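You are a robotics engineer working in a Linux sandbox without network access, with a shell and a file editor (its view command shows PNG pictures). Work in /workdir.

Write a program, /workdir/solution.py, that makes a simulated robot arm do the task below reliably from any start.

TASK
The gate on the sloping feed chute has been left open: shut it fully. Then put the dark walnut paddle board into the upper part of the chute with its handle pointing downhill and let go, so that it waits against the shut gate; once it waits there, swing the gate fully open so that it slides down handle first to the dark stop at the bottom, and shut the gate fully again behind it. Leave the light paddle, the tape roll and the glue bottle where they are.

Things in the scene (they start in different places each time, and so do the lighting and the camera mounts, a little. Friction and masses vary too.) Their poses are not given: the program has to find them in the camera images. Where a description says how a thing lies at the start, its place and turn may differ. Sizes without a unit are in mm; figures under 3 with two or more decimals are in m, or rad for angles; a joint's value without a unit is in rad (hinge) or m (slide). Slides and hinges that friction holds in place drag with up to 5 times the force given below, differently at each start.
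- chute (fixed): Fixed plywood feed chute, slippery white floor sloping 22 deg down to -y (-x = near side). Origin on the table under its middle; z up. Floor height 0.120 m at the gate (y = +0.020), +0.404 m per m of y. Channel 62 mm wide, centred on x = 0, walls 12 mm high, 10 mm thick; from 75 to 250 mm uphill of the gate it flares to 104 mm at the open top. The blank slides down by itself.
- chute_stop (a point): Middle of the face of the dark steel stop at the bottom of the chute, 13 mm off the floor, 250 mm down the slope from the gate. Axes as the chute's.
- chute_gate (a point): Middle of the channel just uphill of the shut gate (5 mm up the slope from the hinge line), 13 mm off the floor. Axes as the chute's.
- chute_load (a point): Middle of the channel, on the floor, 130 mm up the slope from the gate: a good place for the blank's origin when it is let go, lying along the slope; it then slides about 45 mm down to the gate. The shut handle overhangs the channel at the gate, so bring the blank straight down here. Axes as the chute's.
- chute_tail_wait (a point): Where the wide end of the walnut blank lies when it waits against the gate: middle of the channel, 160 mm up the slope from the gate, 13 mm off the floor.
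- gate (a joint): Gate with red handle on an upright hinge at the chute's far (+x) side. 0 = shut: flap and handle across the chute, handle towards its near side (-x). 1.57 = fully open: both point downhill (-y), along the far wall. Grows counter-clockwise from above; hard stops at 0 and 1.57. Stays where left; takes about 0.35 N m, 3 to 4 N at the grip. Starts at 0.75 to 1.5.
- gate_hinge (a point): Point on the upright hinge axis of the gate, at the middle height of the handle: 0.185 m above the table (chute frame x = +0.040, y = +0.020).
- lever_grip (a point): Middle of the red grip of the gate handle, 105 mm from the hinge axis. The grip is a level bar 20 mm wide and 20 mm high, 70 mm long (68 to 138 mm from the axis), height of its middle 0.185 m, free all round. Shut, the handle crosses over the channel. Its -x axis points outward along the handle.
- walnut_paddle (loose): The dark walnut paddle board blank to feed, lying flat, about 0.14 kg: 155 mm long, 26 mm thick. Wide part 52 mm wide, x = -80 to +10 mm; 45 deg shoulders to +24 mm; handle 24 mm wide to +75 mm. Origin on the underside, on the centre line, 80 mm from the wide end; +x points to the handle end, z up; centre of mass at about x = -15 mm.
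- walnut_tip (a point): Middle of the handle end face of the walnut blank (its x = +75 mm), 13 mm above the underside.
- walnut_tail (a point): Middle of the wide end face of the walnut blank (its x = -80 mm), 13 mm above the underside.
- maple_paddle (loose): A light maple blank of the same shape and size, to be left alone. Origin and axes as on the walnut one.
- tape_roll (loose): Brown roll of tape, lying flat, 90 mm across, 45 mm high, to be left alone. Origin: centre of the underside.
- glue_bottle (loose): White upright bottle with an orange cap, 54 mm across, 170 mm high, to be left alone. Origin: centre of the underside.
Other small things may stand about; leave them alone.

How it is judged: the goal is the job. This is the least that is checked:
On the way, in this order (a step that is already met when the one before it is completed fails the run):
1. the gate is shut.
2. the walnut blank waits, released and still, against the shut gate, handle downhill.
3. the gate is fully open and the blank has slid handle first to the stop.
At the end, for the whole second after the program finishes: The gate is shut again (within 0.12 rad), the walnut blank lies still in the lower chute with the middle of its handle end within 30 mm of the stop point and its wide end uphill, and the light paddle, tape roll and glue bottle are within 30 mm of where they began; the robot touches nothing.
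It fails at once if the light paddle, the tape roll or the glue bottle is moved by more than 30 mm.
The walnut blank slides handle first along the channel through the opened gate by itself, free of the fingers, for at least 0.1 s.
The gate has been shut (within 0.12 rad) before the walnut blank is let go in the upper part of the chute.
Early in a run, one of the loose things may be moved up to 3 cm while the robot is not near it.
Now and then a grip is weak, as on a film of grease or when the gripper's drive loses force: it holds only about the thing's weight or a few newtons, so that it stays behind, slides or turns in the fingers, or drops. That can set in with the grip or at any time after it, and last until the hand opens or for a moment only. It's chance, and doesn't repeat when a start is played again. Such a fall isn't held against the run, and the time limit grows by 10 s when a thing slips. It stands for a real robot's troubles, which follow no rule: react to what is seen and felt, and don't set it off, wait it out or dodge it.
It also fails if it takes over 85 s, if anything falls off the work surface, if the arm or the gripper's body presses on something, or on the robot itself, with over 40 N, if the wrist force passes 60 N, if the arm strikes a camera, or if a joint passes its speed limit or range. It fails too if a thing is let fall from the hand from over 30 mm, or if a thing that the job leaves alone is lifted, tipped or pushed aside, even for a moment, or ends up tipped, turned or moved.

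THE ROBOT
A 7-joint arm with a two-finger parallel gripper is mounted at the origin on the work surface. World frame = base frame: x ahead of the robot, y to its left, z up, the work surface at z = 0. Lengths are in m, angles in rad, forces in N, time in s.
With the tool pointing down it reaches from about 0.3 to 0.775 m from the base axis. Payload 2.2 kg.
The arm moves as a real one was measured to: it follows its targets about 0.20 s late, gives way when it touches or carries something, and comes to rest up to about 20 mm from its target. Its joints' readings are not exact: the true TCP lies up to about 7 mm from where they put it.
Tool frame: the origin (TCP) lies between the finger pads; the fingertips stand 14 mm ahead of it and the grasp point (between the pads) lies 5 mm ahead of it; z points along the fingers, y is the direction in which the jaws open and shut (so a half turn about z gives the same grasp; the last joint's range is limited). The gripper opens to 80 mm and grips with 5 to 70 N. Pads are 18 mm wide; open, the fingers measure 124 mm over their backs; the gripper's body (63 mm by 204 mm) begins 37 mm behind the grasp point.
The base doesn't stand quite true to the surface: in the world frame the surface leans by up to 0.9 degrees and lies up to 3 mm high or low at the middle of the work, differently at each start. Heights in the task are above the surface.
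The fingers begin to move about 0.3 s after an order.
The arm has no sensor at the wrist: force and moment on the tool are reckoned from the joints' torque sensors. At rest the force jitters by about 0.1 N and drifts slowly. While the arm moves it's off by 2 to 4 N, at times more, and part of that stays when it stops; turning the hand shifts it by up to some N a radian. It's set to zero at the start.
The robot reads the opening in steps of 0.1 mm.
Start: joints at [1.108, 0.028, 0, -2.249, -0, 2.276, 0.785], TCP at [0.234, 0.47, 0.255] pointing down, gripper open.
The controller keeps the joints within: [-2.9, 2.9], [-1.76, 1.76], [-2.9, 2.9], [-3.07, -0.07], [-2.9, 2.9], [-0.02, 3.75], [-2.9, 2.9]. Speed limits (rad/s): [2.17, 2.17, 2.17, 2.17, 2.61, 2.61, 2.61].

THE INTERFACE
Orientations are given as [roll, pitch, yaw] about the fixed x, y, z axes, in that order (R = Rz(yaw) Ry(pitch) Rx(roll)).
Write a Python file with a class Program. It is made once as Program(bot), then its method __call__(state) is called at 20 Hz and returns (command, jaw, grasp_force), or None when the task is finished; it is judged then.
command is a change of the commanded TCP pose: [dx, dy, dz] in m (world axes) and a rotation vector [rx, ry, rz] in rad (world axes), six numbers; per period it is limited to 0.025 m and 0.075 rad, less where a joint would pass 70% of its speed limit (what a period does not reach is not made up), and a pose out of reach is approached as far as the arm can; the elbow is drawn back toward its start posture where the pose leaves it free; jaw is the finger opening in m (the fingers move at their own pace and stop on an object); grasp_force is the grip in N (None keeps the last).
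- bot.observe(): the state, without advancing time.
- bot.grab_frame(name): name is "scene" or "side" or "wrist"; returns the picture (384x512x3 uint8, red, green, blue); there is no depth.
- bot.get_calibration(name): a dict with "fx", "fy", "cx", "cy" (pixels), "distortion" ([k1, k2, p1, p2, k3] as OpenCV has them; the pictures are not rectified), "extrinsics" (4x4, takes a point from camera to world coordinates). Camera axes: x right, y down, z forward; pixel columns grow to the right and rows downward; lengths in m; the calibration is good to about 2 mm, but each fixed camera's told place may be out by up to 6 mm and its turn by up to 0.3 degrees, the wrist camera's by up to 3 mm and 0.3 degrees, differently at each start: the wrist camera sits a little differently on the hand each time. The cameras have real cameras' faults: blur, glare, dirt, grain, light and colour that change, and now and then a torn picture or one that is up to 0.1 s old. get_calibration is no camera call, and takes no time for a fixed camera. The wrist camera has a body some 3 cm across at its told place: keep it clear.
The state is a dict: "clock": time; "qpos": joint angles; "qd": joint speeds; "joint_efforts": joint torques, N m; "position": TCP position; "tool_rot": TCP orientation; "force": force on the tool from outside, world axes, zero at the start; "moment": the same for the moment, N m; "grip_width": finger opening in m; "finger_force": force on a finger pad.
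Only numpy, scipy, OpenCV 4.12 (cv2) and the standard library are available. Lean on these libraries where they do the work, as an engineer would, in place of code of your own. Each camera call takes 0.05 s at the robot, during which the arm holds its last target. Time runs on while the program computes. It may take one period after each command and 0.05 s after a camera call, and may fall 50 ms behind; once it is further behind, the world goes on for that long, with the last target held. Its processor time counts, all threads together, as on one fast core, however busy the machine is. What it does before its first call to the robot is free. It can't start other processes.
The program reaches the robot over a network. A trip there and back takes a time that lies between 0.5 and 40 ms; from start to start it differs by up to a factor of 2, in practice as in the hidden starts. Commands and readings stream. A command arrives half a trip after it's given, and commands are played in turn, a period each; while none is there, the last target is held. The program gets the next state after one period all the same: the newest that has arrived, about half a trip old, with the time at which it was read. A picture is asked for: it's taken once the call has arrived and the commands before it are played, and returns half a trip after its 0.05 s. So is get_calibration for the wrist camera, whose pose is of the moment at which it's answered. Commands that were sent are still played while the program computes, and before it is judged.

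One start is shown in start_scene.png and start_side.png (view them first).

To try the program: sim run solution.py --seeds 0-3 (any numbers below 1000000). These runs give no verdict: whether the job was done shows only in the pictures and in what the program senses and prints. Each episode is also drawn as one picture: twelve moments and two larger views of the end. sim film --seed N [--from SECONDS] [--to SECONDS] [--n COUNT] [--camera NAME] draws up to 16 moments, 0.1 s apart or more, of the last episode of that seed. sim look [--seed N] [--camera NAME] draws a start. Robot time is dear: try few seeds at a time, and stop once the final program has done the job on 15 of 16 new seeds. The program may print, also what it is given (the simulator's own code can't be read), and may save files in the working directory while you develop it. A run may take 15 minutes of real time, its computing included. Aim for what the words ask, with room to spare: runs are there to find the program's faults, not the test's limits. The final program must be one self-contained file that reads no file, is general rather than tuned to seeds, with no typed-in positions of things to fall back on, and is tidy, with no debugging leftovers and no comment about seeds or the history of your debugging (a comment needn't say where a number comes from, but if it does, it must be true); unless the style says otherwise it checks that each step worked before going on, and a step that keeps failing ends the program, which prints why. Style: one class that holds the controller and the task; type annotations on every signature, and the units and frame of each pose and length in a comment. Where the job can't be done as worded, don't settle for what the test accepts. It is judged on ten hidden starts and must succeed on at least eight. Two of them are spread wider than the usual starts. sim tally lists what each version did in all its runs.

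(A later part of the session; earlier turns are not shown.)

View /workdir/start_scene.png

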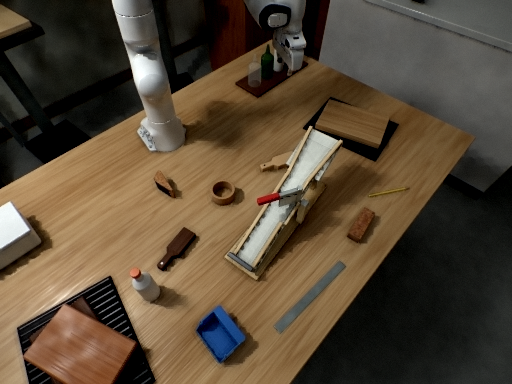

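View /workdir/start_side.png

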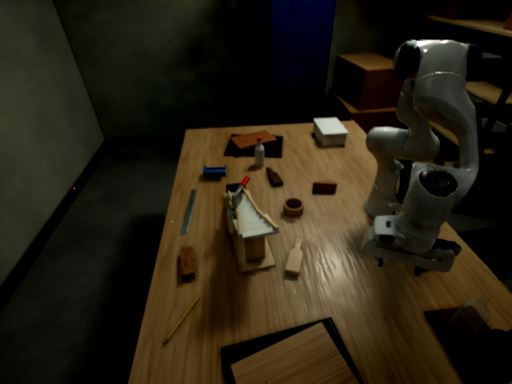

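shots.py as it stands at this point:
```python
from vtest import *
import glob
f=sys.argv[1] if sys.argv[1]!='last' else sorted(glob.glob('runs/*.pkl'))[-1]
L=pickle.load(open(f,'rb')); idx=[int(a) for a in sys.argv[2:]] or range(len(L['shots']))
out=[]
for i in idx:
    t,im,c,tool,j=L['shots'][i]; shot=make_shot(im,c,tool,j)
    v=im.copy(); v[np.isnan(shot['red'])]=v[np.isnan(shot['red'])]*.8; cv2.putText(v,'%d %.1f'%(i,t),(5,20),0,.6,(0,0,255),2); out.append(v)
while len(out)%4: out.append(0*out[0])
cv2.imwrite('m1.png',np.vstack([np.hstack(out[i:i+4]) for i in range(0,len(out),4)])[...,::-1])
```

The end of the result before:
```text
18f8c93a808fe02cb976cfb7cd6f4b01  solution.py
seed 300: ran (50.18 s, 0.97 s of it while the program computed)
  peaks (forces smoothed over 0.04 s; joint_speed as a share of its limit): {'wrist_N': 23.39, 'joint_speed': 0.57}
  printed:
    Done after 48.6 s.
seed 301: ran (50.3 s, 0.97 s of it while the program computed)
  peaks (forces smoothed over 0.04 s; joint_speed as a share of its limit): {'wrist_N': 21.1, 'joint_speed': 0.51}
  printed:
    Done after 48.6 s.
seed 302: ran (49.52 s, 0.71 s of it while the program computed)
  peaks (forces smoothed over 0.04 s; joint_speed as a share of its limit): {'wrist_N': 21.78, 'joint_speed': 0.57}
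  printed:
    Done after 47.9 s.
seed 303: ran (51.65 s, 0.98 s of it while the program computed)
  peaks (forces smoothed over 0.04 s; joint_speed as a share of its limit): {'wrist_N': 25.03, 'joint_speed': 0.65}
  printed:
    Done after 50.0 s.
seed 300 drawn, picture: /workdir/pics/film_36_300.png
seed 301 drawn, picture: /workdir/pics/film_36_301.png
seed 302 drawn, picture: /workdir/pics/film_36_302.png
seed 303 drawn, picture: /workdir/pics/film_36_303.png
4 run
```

```bash
cd /workdir && cat > ends.py <<'E'
import sys,glob,cv2,numpy as np
rows=[]
for s in sys.argv[1:]:
    f=sorted(glob.glob(f'pics/film_*_{s}.png'))[-1]; im=cv2.imread(f)
    top=np.vstack([im[0:225,0:300],im[450:675,900:1200]])
    mid=np.vstack([im[225:450,900:1200],im[450:675,0:300]])
    r=np.hstack([top,mid,im[675:1125]]); cv2.putText(r,s,(610,60),0,1,(0,0,255),2); rows.append(r)
cv2.imwrite('m1.png',np.vstack(rows))
E
python3 ends.py 300 301 302 303
```

View /workdir/m1.png

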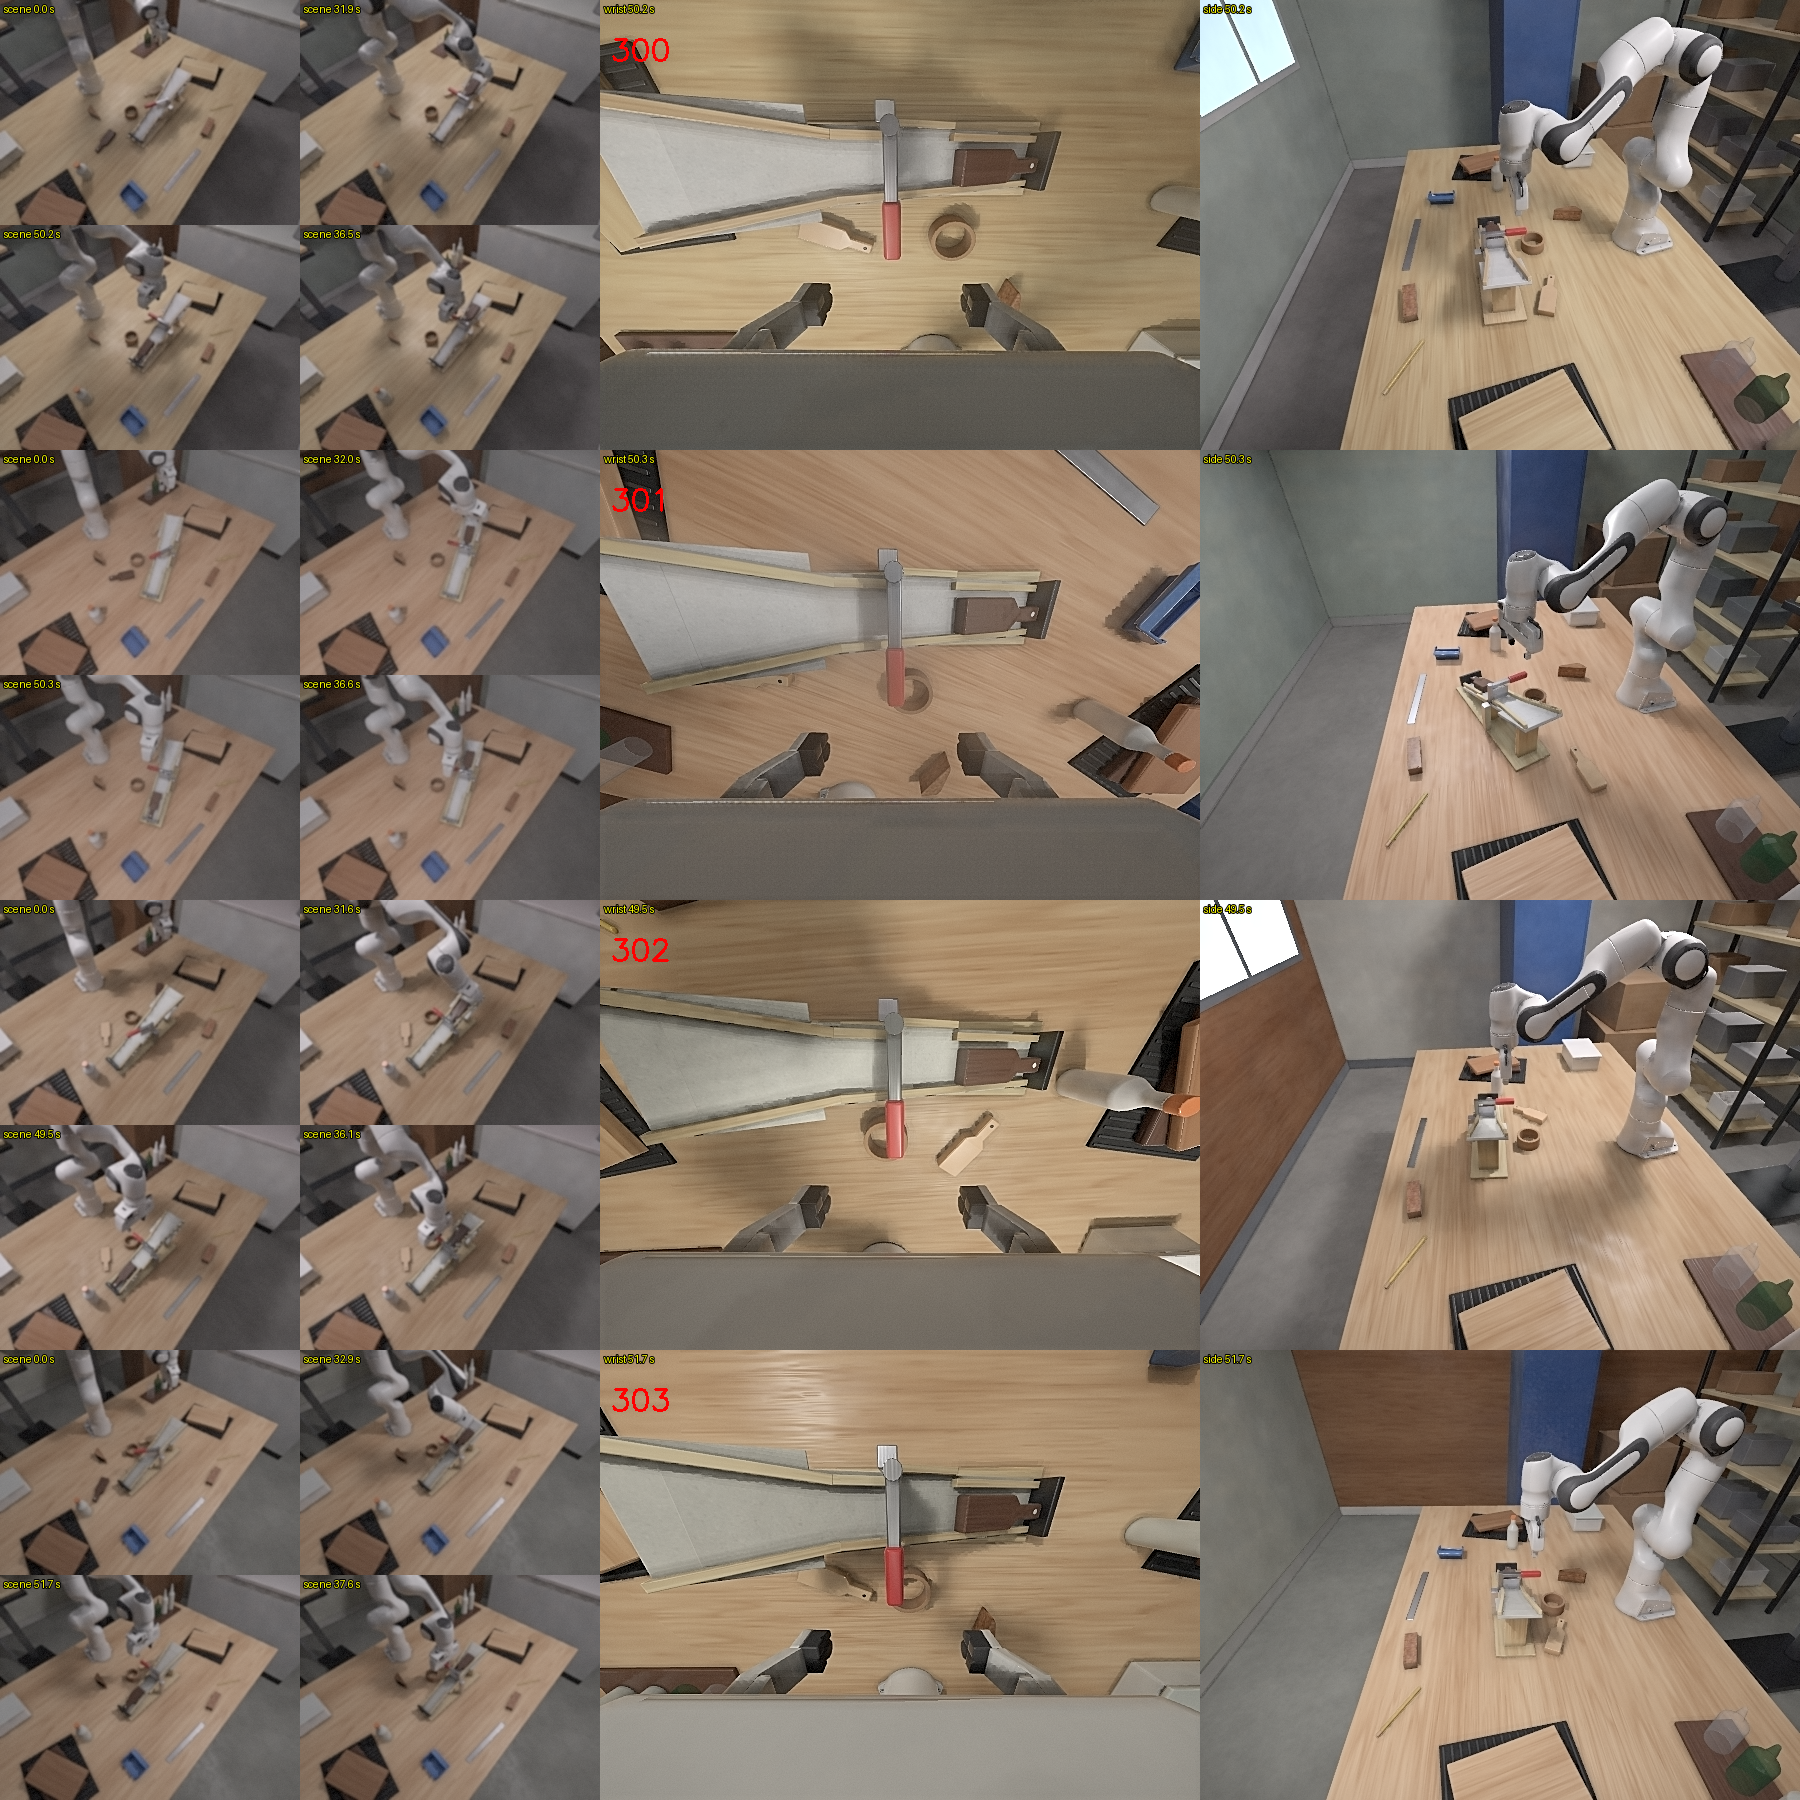

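```bash
cd /workdir && python3 shots.py old/r_23743986.pkl 0 3 4 8 && python3 - <<'E'
import cv2,numpy as np
m=cv2.imread('/workdir/m1.png'); m=np.vstack([m[:,:1024],m[:,1024:]]); cv2.imwrite('/workdir/m1.png',cv2.resize(m,None,fx=1.6,fy=1.6,interpolation=cv2.INTER_CUBIC))
E
sim film --seed 303 --from 17 --to 25 --n 8 --camera side
```

View /workdir/m1.png

```text
picture: /workdir/pics/part_2_303.png
```

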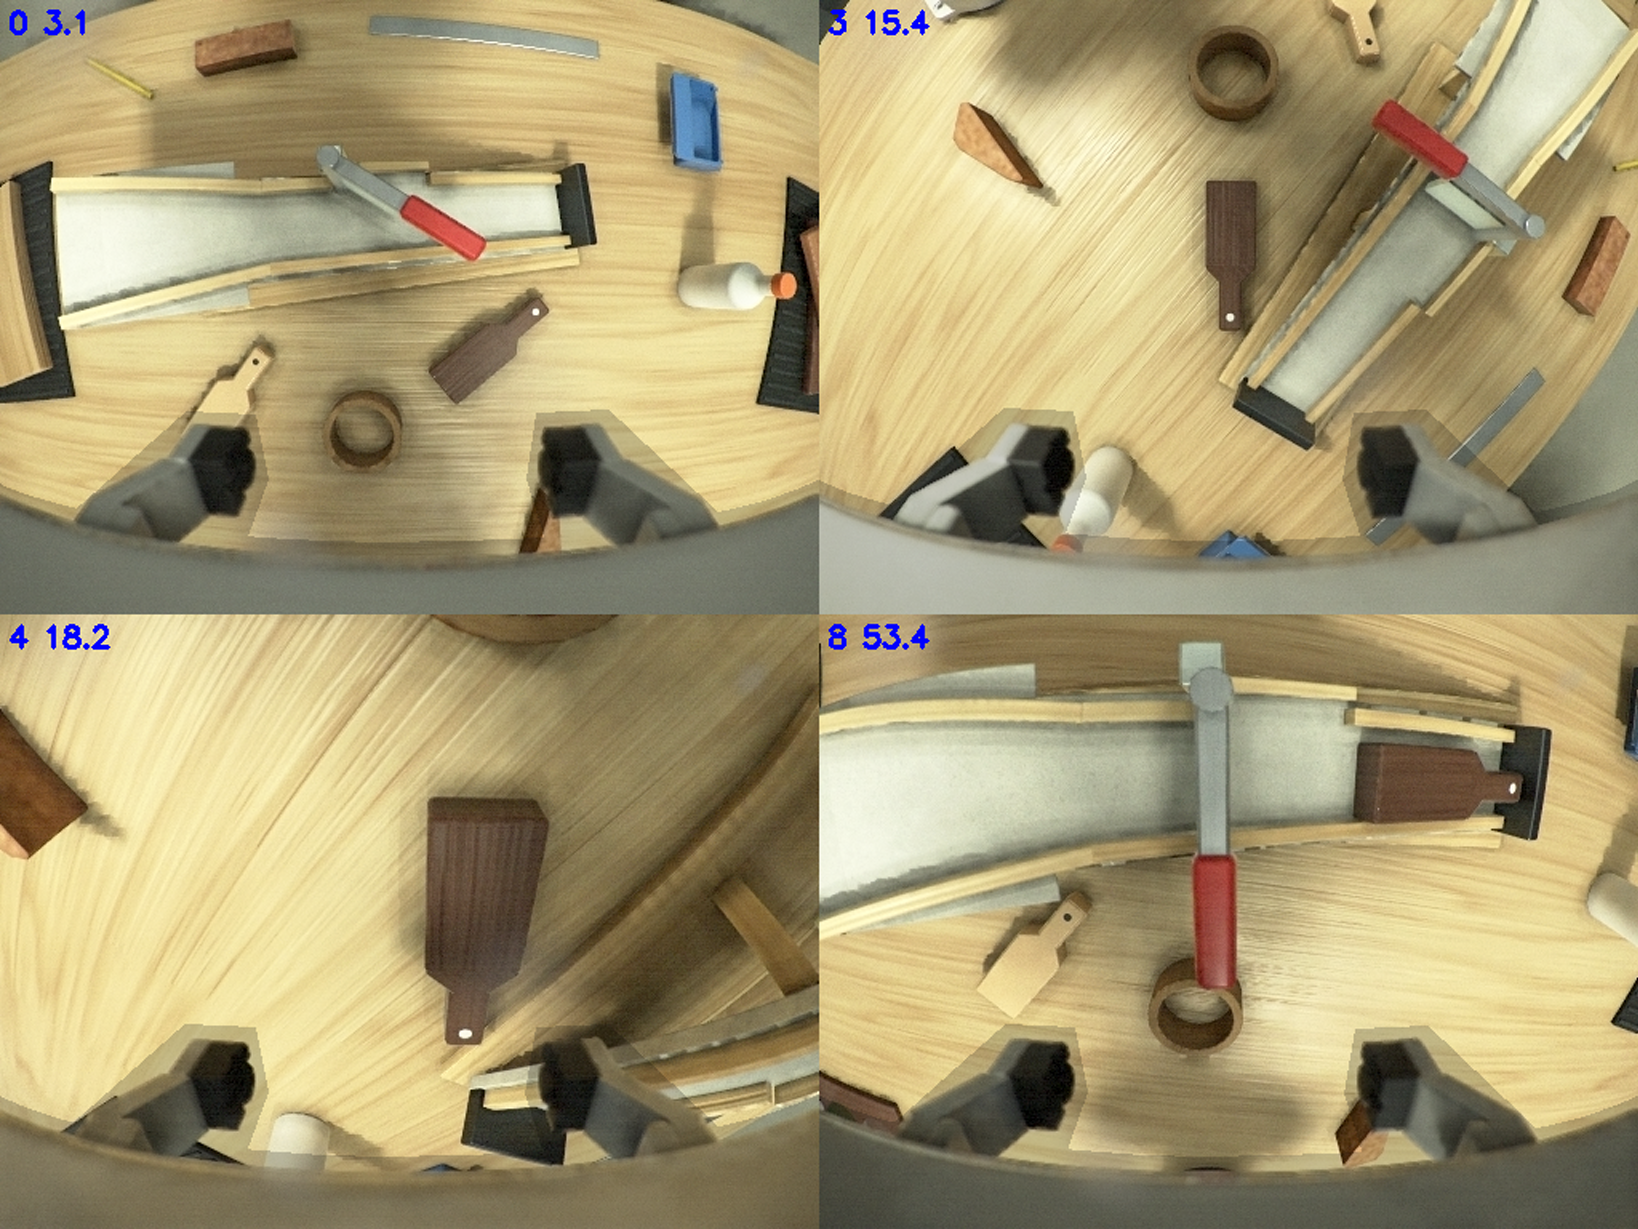

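View /workdir/pics/part_2_303.png

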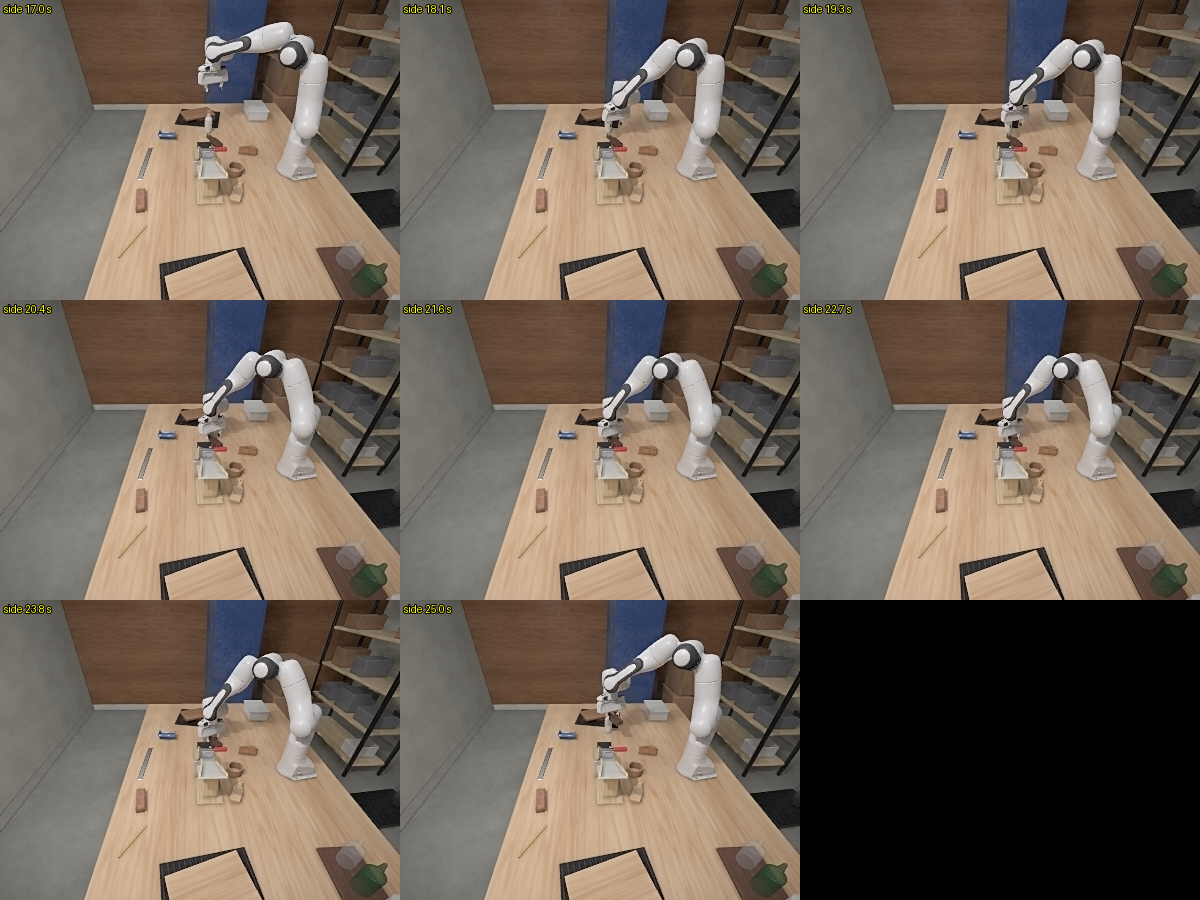

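```bash
cd /workdir && sim run solution.py --seeds 304-307 | grep -v drawn && python3 ends.py 304 305 306 307
```

View /workdir/m1.png

```text
seed 304: ran (63.51 s, 1.74 s of it while the program computed)
  peaks (forces smoothed over 0.04 s; joint_speed as a share of its limit): {'wrist_N': 25.63, 'joint_speed': 0.7}
  printed:
    Done after 61.9 s.
seed 305: ran (70.88 s, 3.31 s of it while the program computed)
  peaks (forces smoothed over 0.04 s; joint_speed as a share of its limit): {'wrist_N': 18.72, 'joint_speed': 0.68}
  printed:
    Done after 69.3 s.
seed 306: ran (47.33 s, 0.95 s of it while the program computed)
  peaks (forces smoothed over 0.04 s; joint_speed as a share of its limit): {'wrist_N': 25.24, 'joint_speed': 0.58}
  printed:
    Done after 45.7 s.
seed 307: ran (51.99 s, 1.19 s of it while the program computed)
  peaks (forces smoothed over 0.04 s; joint_speed as a share of its limit): {'wrist_N': 26.4, 'joint_speed': 0.57}
  printed:
    Done after 50.4 s.
4 run
```

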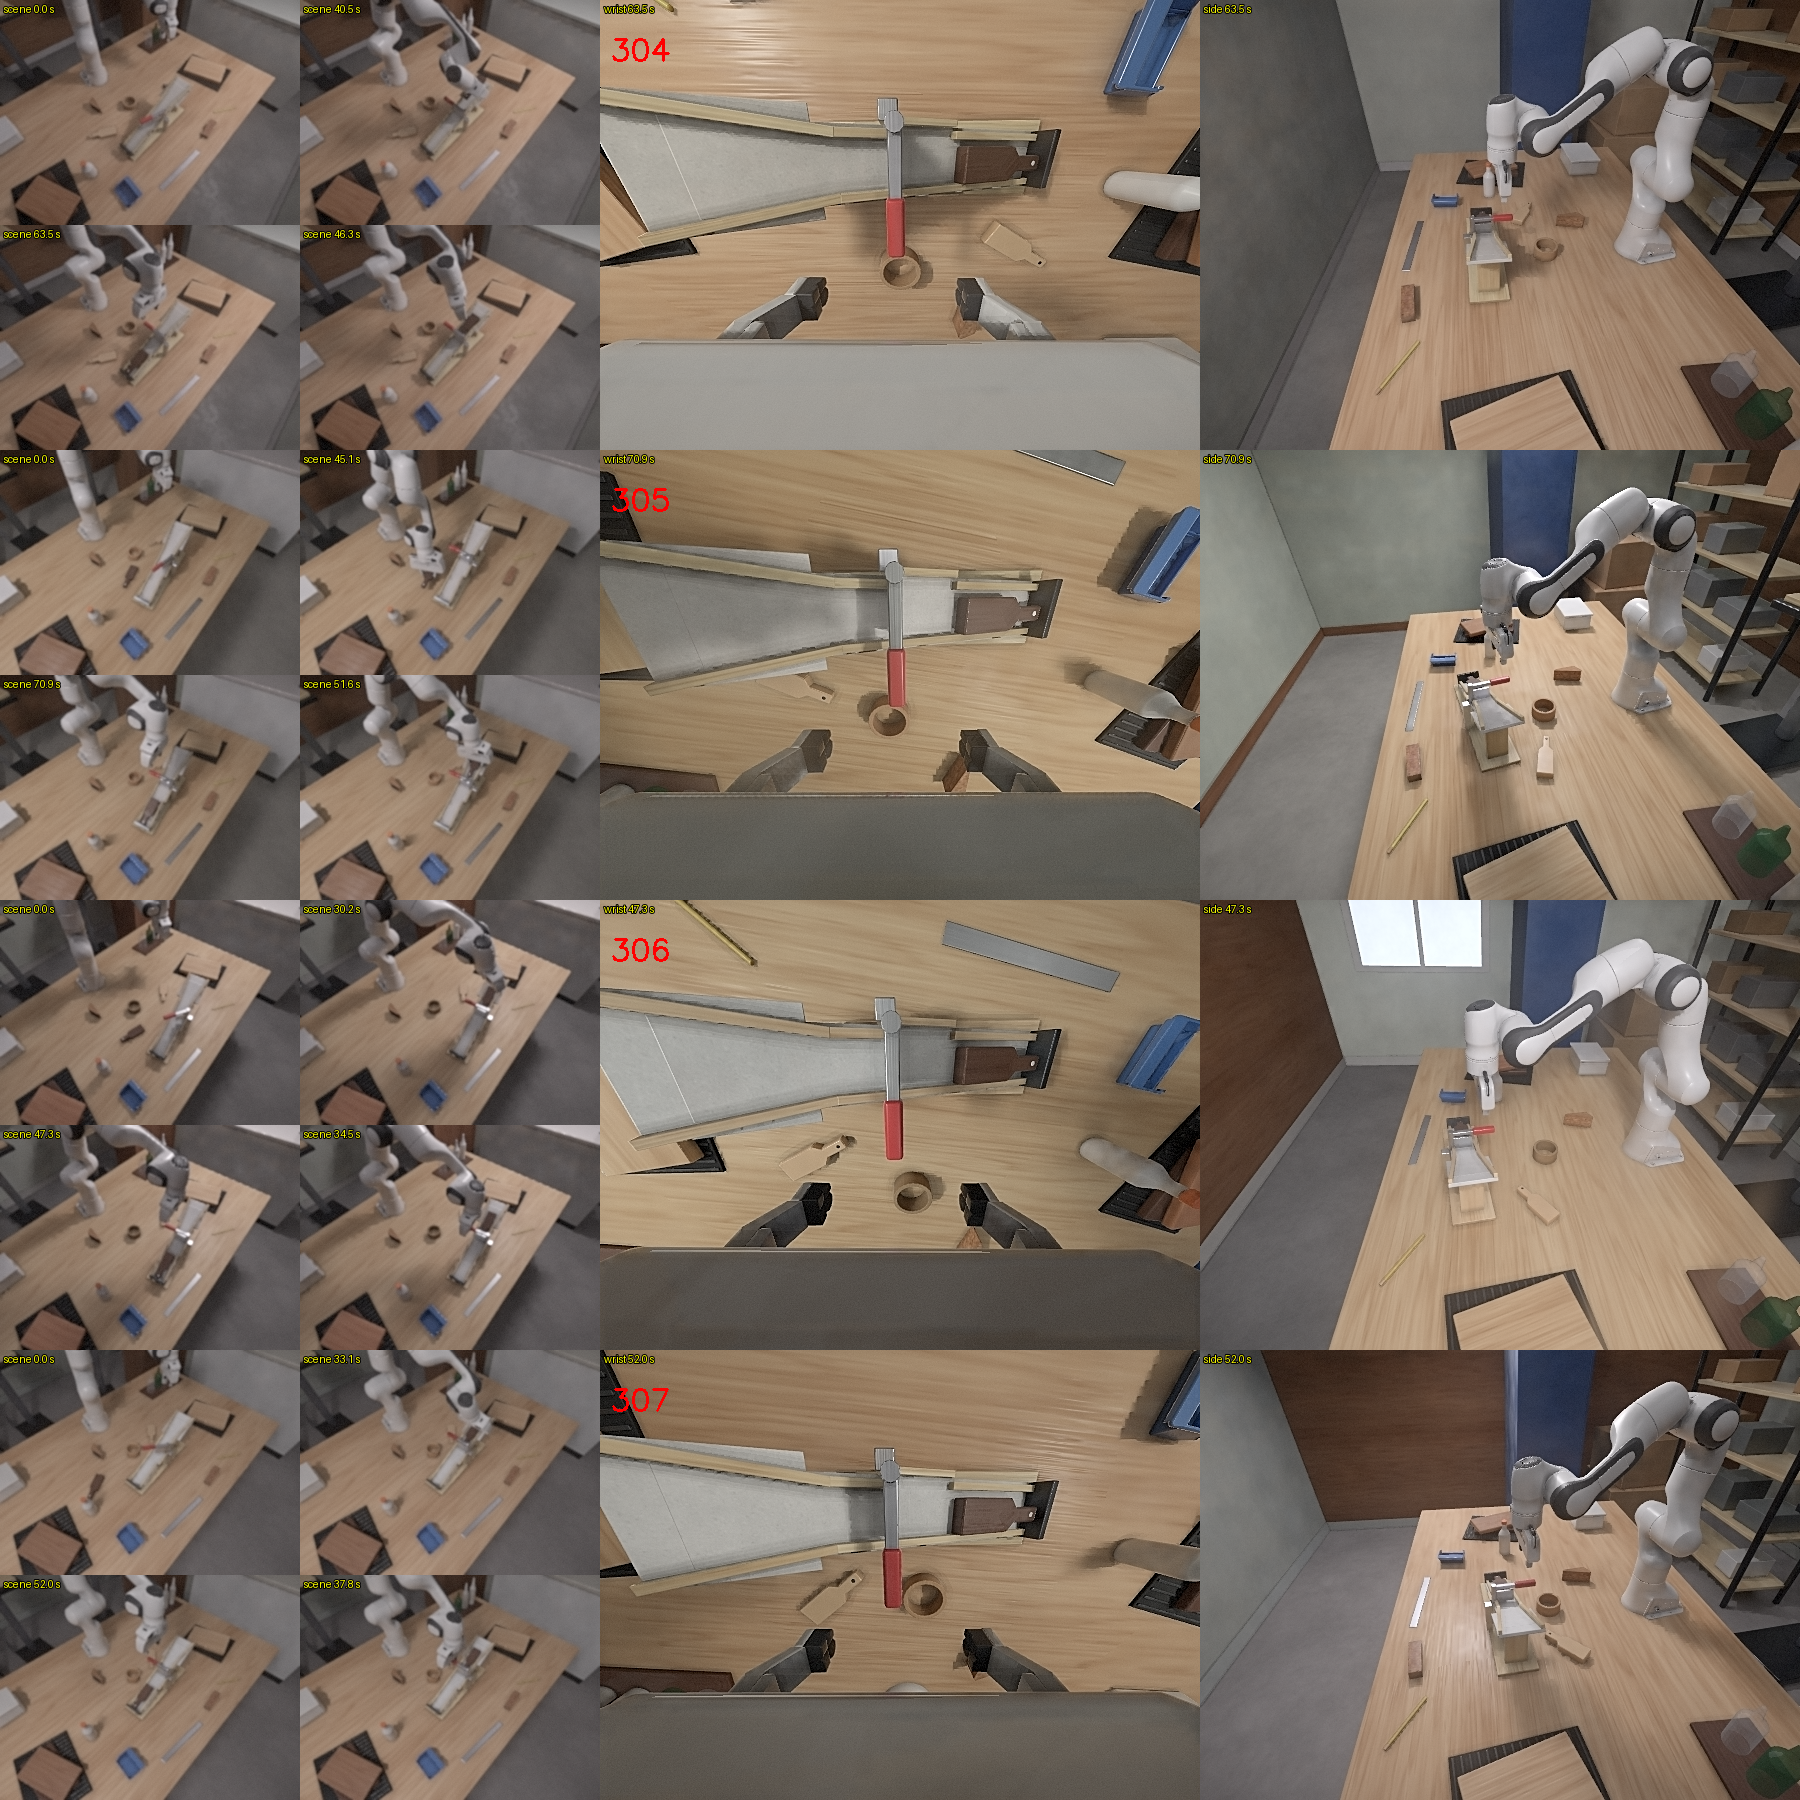

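```bash
cd /workdir && sim film --seed 304 --from 13 --to 43 --n 16 --camera wrist; sim film --seed 305 --from 13 --to 50 --n 16 --camera wrist; sim tally | tail -2; ls -t pics | head -2
```

```text
picture: /workdir/pics/part_3_304.png
picture: /workdir/pics/part_4_305.png
version 9, drop.py: 3 runs, on seeds 5,124,127; peak wrist force 21 N, highest fall 225 mm, largest shift of a thing to be left alone 0 mm
version 10, solution.py as it stands: 8 runs, on seeds 300-307; peak wrist force 26 N, highest fall 5 mm, largest shift of a thing to be left alone 0 mm
part_4_305.png
part_3_304.png
```

View /workdir/pics/part_3_304.png

View /workdir/pics/part_4_305.png

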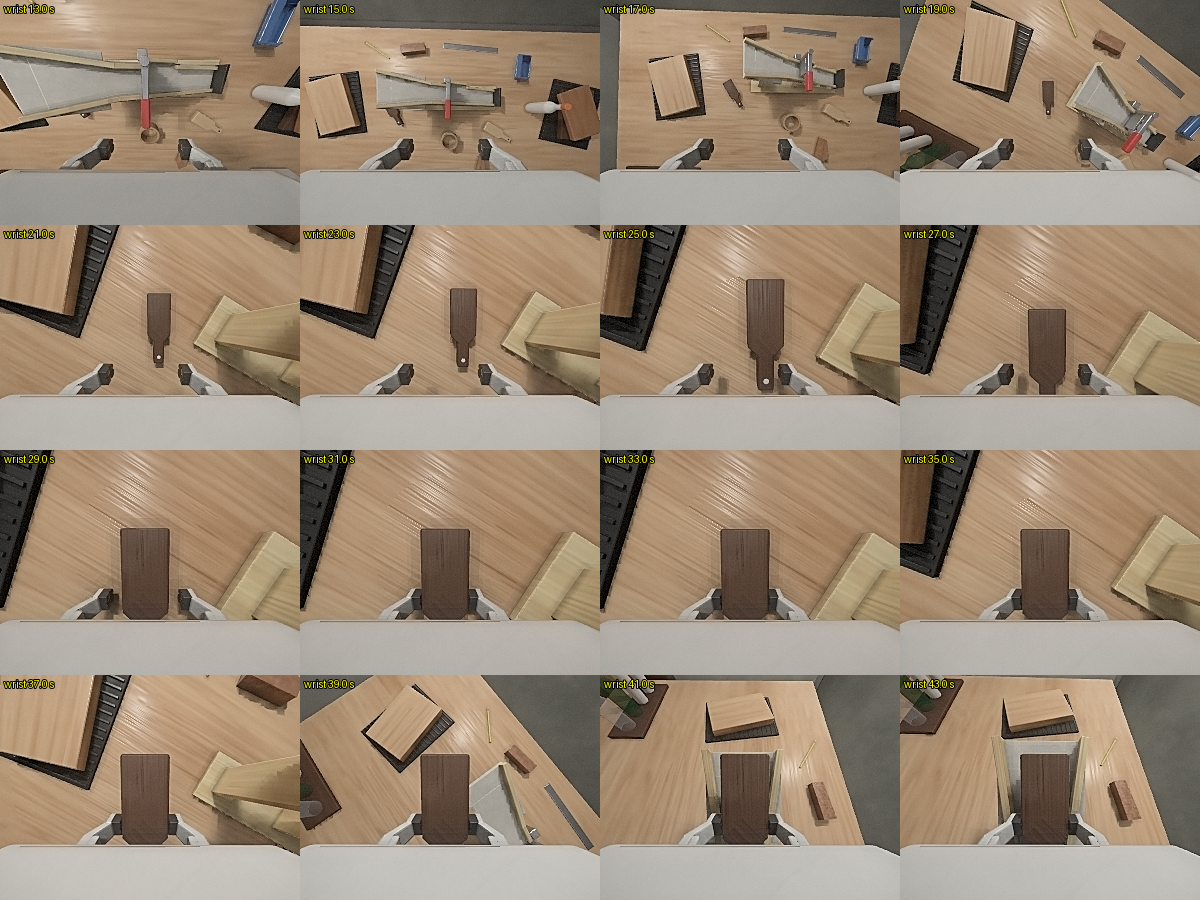

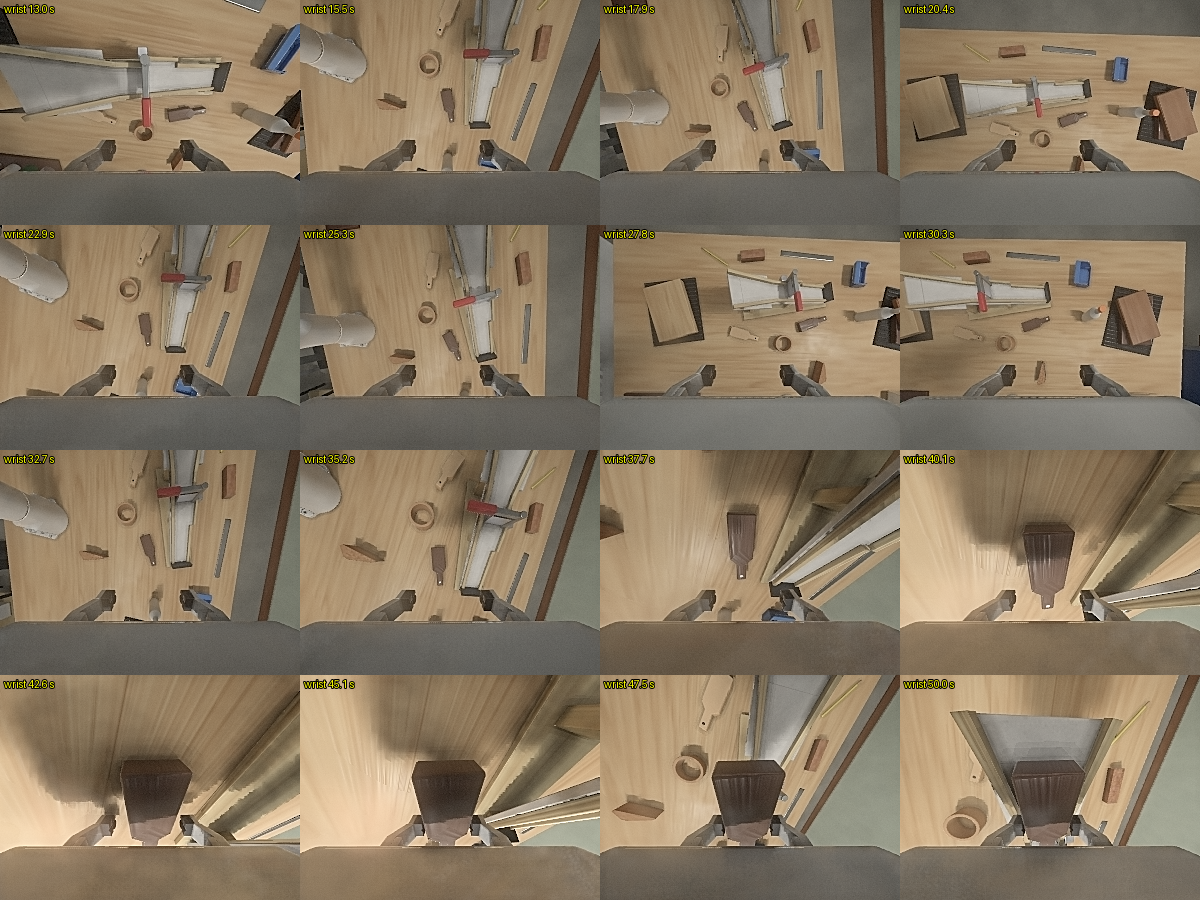

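```bash
cd /workdir && mv runs/* old/; sim run dev.py --seeds 305 | grep -v drawn; grep -E "shot|blank|plan" runs/*.txt | cut -c1-150 | head -70
```

```text
seed 305: ran (39.21 s, 3.04 s of it while the program computed)
  peaks (forces smoothed over 0.04 s; joint_speed as a share of its limit): {'wrist_N': 13.16, 'joint_speed': 0.57}
  printed:
    Giving up after 37.3 s: the walnut blank was not found
    /workdir/runs/r_24137980
1 run
3.1 shot 0
3.1   blank [ 0.6909 -0.0489 -0.0012  0.0001 -0.0003  1.447 ] 0.0 d [ 0.0011 -0.0109  0.0004  0.0001 -0.0003 -0.1238]
3.1   blank [ 0.6097 -0.5717 -0.0011  0.0001 -0.0005 -0.0812] 0.5 d [ 0.0147 -0.0217  0.0005  0.0001 -0.0005 -0.0812]
3.1   blank [ 0.6608 -0.1028 -0.0017  0.      0.0004 -1.6544] 0.0 d [ 0.0078 -0.0142 -0.0001  0.      0.0004 -0.0836]
3.1   blank [ 0.4633 -0.1169  0.0001  0.0018  0.001  -1.2404] 0.74 d [ 0.0076  0.0007  0.0017  0.0018  0.001  -0.0187]
3.1   blank [ 0.6614 -0.0491  0.0752  0.0022 -0.3984  1.7156] 0.0 d [-0.0133 -0.0093  0.0002  0.     -0.0001 -0.0178]
3.1   blank [ 0.6456 -0.0776  0.0634  0.0387  0.3966 -1.3212] 0.0 d [-0.0086 -0.0059 -0.0006  0.0003 -0.      0.0789]
3.1   blank [ 0.6519 -0.0347  0.0811 -0.0698  0.3923 -1.6036] 0.0 d [ 0.0011  0.0025 -0.0004  0.0009 -0.     -0.0072]
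3.1   blank [ 0.6632 -0.0883  0.0582 -0.0304 -0.3969  1.7986] 0.0 d [-0.0008 -0.0047 -0.0002 -0.0004  0.0004  0.0587]
3.1   blank [ 0.6657 -0.0441  0.0237  1.5678 -0.0002  1.4244] 0.29 d [ 0.0149 -0.0007  0.006  -0.003   0.0282  0.0002]
3.1   blank [ 0.6822 -0.0689  0.0239  1.5734  0.     -1.656 ] 0.28 d [-0.0139 -0.0005 -0.002   0.0026  0.0893 -0.    ]
3.1   blank [0.3869 0.5317 0.0256 1.5699 0.0002 1.6785] 0.44 d [ 0.0245  0.0012 -0.0011 -0.0009 -0.0669 -0.0002]
3.1   blank [ 0.4138  0.5223  0.0254  1.5726 -0.0008 -1.4793] 0.4 d [-0.0213  0.001   0.0054  0.0017 -0.0831  0.0008]
3.1   blank [ 0.6241 -0.0225  0.1158  1.6201 -0.396   1.5928] 0.32 d [ 0.0089 -0.0007 -0.0068 -0.0004  0.0434  0.0006]
3.1   blank [ 0.6521 -0.0359  0.1082  1.5685  0.3984 -1.4295] 0.0 d [-0.0149 -0.0009  0.003   0.0012  0.1535 -0.    ]
3.1   blank [ 0.6265 -0.0918  0.0873  1.6747 -0.3851  1.4482] 0.0 d [-0.01   -0.0003 -0.0024 -0.0009 -0.0907  0.0001]
3.1   blank [ 0.6505 -0.0874  0.087   1.5159  0.3951 -1.5612] 0.0 d [-0.015  -0.0009  0.003  -0.0004  0.032  -0.0003]
6.3 shot 1
13.2 shot 2
16.2 shot 3
16.2   blank [ 0.4811 -0.1437  0.0044  0.0001  0.0005 -1.252 ] 0.67 d [ 0.0038 -0.0002  0.0023  0.0001  0.0005 -0.0303]
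16.2   blank [ 0.1973 -0.1738  0.0015 -0.0017 -0.0002  0.0769] 0.0 d [-0.0077 -0.0088 -0.0005 -0.0017 -0.0002  0.0769]
16.2   blank [ 0.192  -0.1634  0.0021 -0.0004  0.0002 -3.1112] 0.35 d [ 0.008  -0.0016  0.     -0.0004  0.0002  0.0304]
16.2   blank [0.5966 0.122  0.0018 0.0002 0.0003 0.0185] 0.46 d [ 0.0069  0.0008 -0.0003  0.0002  0.0003 -0.156 ]
16.2   blank [0.5677 0.0641 0.132  0.3916 0.0541 0.0126] 0.47 d [ 0.0036 -0.      0.0005  0.0005 -0.0004  0.0145]
16.2   blank [ 0.6124 -0.2024  0.0177 -0.3595 -0.1674  2.8707] 0.23 d [ 0.0123  0.0003 -0.0011  0.0001 -0.001   0.06  ]
16.2   blank [ 0.4959  0.0684  0.1369 -0.3711 -0.1388  2.9436] 0.19 d [ 0.0083 -0.0032 -0.0005 -0.0005 -0.0001 -0.037 ]
16.2   blank [ 0.6586 -0.2095  0.0127  0.2973 -0.2631  0.8477] 0.0 d [ 0.0052  0.016  -0.0004 -0.0002  0.0001  0.0271]
16.2   blank [ 0.5349  0.0824  0.027   1.5681 -0.0007 -2.9852] 0.41 d [ 0.0072 -0.0011  0.0015 -0.0027 -0.0181  0.0007]
16.2   blank [ 0.5405  0.1111  0.0276  1.5728 -0.0001  0.2414] 0.48 d [-0.0074 -0.0005  0.0004  0.0021  0.0669  0.0001]
16.2   blank [ 0.2034 -0.152   0.028   1.5701  0.0001  0.0018] 0.0 d [ 0.0034 -0.0001  0.005  -0.0007  0.0018 -0.0001]
16.2   blank [ 0.193  -0.1779  0.0282  1.5713 -0.0003  3.1298] 0.38 d [ 0.007   0.0001 -0.0049  0.0005 -0.0118  0.0003]
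16.2   blank [ 0.4967  0.0464  0.1556  1.9689 -0.019   0.1904] 0.0 d [ 0.0058 -0.0008  0.0051  0.0039  0.0322 -0.0003]
16.2   blank [ 0.4912  0.0225  0.1459  1.1708  0.0101 -2.9725] 0.43 d [-0.0015 -0.001  -0.0037 -0.0055  0.009   0.0004]
16.2   blank [ 0.6657 -0.1985  0.0456  1.9456  0.1236 -0.1594] 0.25 d [ 0.013   0.0002  0.0136 -0.0009 -0.1704  0.0002]
16.2   blank [ 0.6227 -0.2219  0.0389  1.1827 -0.0727  3.1098] 0.22 d [-0.0115  0.0005 -0.0156  0.0002 -0.0335 -0.    ]
19.8 shot 4
19.8   blank [ 0.6057 -0.5712  0.0026  0.0002 -0.0007 -0.0759] 0.54 d [ 0.0157 -0.0212  0.0006  0.0002 -0.0007 -0.0759]
19.8   blank [ 0.5427 -0.5627  0.0025 -0.0004  0.001   2.9245] 0.38 d [ 0.0073  0.0127  0.0005 -0.0004  0.001  -0.2171]
19.8   blank [ 0.4823 -0.1371  0.0036  0.0022  0.0007 -1.2474] 0.74 d [ 0.0075 -0.0003  0.0015  0.0022  0.0007 -0.0256]
19.8   blank [ 0.5659  0.064   0.0019 -0.0001 -0.0001  0.0334] 0.0 d [ 0.0009  0.009  -0.0002 -0.0001 -0.0001  0.0334]
19.8   blank [ 0.5687  0.0685  0.1332  0.3941 -0.0243  0.2015] 0.0 d [ 0.0008  0.0035  0.0001  0.0001 -0.0003 -0.1302]
19.8   blank [ 0.4886  0.0534  0.1313 -0.3942  0.0094 -2.9747] 0.0 d [ 0.0013 -0.0162 -0.0004  0.0003 -0.0001  0.0068]
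19.8   blank [0.4949 0.0428 0.1265 0.3923 0.0289 0.0753] 0.0 d [-0.0018  0.0037 -0.0005 -0.0013  0.0003 -0.0925]
19.8   blank [ 0.5642  0.0632  0.1307 -0.3792  0.1104 -2.7286] 0.0 d [-0.0063 -0.0075 -0.0005  0.0005  0.0001  0.0977]
19.8   blank [ 0.5658  0.069   0.0275  1.5747 -0.0011  0.1603] 0.69 d [ 0.0131 -0.0006  0.0011  0.0039 -0.0143  0.0011]
19.8   blank [ 0.5399  0.0386  0.0278  1.5683 -0.0001 -2.9746] 0.56 d [ 0.0021 -0.0002  0.0018 -0.0025 -0.0075  0.0001]
19.8   blank [0.3859 0.5303 0.0293 1.5705 0.0003 1.6929] 0.48 d [ 0.0282  0.0013 -0.0014 -0.0003 -0.0524 -0.0003]
19.8   blank [ 0.4136  0.5166  0.029   1.572  -0.0008 -1.4704] 0.42 d [-0.0206  0.0009  0.0057  0.0011 -0.0741  0.0008]
19.8   blank [ 0.4797 -0.1073  0.093   1.5574 -0.3962  1.7497] 0.68 d [ 0.0015 -0.0011 -0.003   0.0001  0.0142  0.0018]
19.8   blank [ 0.5059 -0.1166  0.0899  1.5963  0.3941 -1.3654] 0.66 d [ 0.0072  0.0011  0.0047  0.0019  0.0387 -0.0002]
19.8   blank [ 0.4847  0.0451  0.1565  1.9646 -0.0183  0.188 ] 0.0 d [-0.0063 -0.0002 -0.0009 -0.0005  0.0296 -0.0001]
19.8   blank [ 0.4894  0.0257  0.1484  1.1769  0.0217 -2.9454] 0.0 d [-0.0002 -0.      0.0054  0.0002  0.0385  0.    ]
23.6 shot 5
23.6   blank [0.5849 0.1321 0.0016 0.0002 0.0002 0.0043] 0.49 d [-0.0001  0.0071 -0.0005  0.0002  0.0002  0.0043]
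23.6   blank [ 0.5274  0.1304  0.0024  0.0001  0.0004 -2.9636] 0.37 d [ 0.0076 -0.0054  0.0003  0.0001  0.0004  0.178 ]
23.6   blank [ 0.4808 -0.1443  0.004  -0.0001  0.0006 -1.2425] 0.54 d [ 0.0043 -0.0007  0.0019 -0.0001  0.0006 -0.0208]
23.6   blank [ 0.4606 -0.0846  0.0028  0.      0.0003  1.8946] 0.42 d [ 0.0065  0.0023  0.0008  0.      0.0003 -0.0253]
23.6   blank [0.5798 0.0673 0.132  0.3918 0.0478 0.0288] 0.33 d [ 0.0059  0.0055  0.     -0.0001  0.     -0.1427]
23.6   blank [ 0.6021 -0.1938  0.0227 -0.3946  0.0045 -2.9865] 0.0 d [ 0.0045 -0.0072 -0.0003  0.0001 -0.0001 -0.006 ]
23.6   blank [ 0.6661 -0.1837  0.0232  0.3946 -0.0044  0.1544] 0.0 d [ 0.0003  0.007  -0.0002 -0.0001 -0.     -0.0067]
23.6   blank [ 0.5758  0.054   0.1271 -0.3932 -0.0413 -3.0967] 0.3 d [-0.0151  0.0004  0.0003 -0.0006 -0.0001  0.0492]
23.6   blank [ 0.5595  0.0976  0.0278  1.5697 -0.0003 -3.1118] 0.39 d [-0.0081 -0.0003  0.0041 -0.0011 -0.1448  0.0003]
23.6   blank [0.5842 0.1353 0.0274 1.5728 0.0001 0.0708] 0.54 d [ 0.0077 -0.0007 -0.0062  0.002  -0.1038 -0.0001]
23.6   blank [ 0.596  -0.2254  0.0272  1.5742 -0.0009 -2.9933] 0.34 d [ 0.0164 -0.0009  0.0002  0.0033 -0.0262  0.0009]
23.6   blank [ 0.6677 -0.187   0.0276  1.5684 -0.0006  0.1753] 0.39 d [ 0.0098 -0.0005  0.0015 -0.0024  0.0007  0.0006]
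23.6   blank [0.58   0.0637 0.1565 1.9714 0.0021 0.1416] 0.48 d [ 0.0108 -0.002   0.0014  0.006  -0.021  -0.001 ]
23.6   blank [ 0.5771  0.0382  0.1471  1.1724  0.0127 -2.9671] 0.38 d [-0.0088 -0.0012 -0.0019 -0.0039  0.015   0.    ]
23.6   blank [ 0.6167 -0.1871  0.0525  1.961   0.0547  0.0117] 0.0 d [-0.0088 -0.0006  0.0004 -0.0008 -0.1611  0.0002]
23.6   blank [ 0.6537 -0.2089  0.0416  1.1791  0.0392 -2.9029] 0.0 d [-0.0291 -0.0003 -0.004   0.0011  0.0844  0.0001]
```

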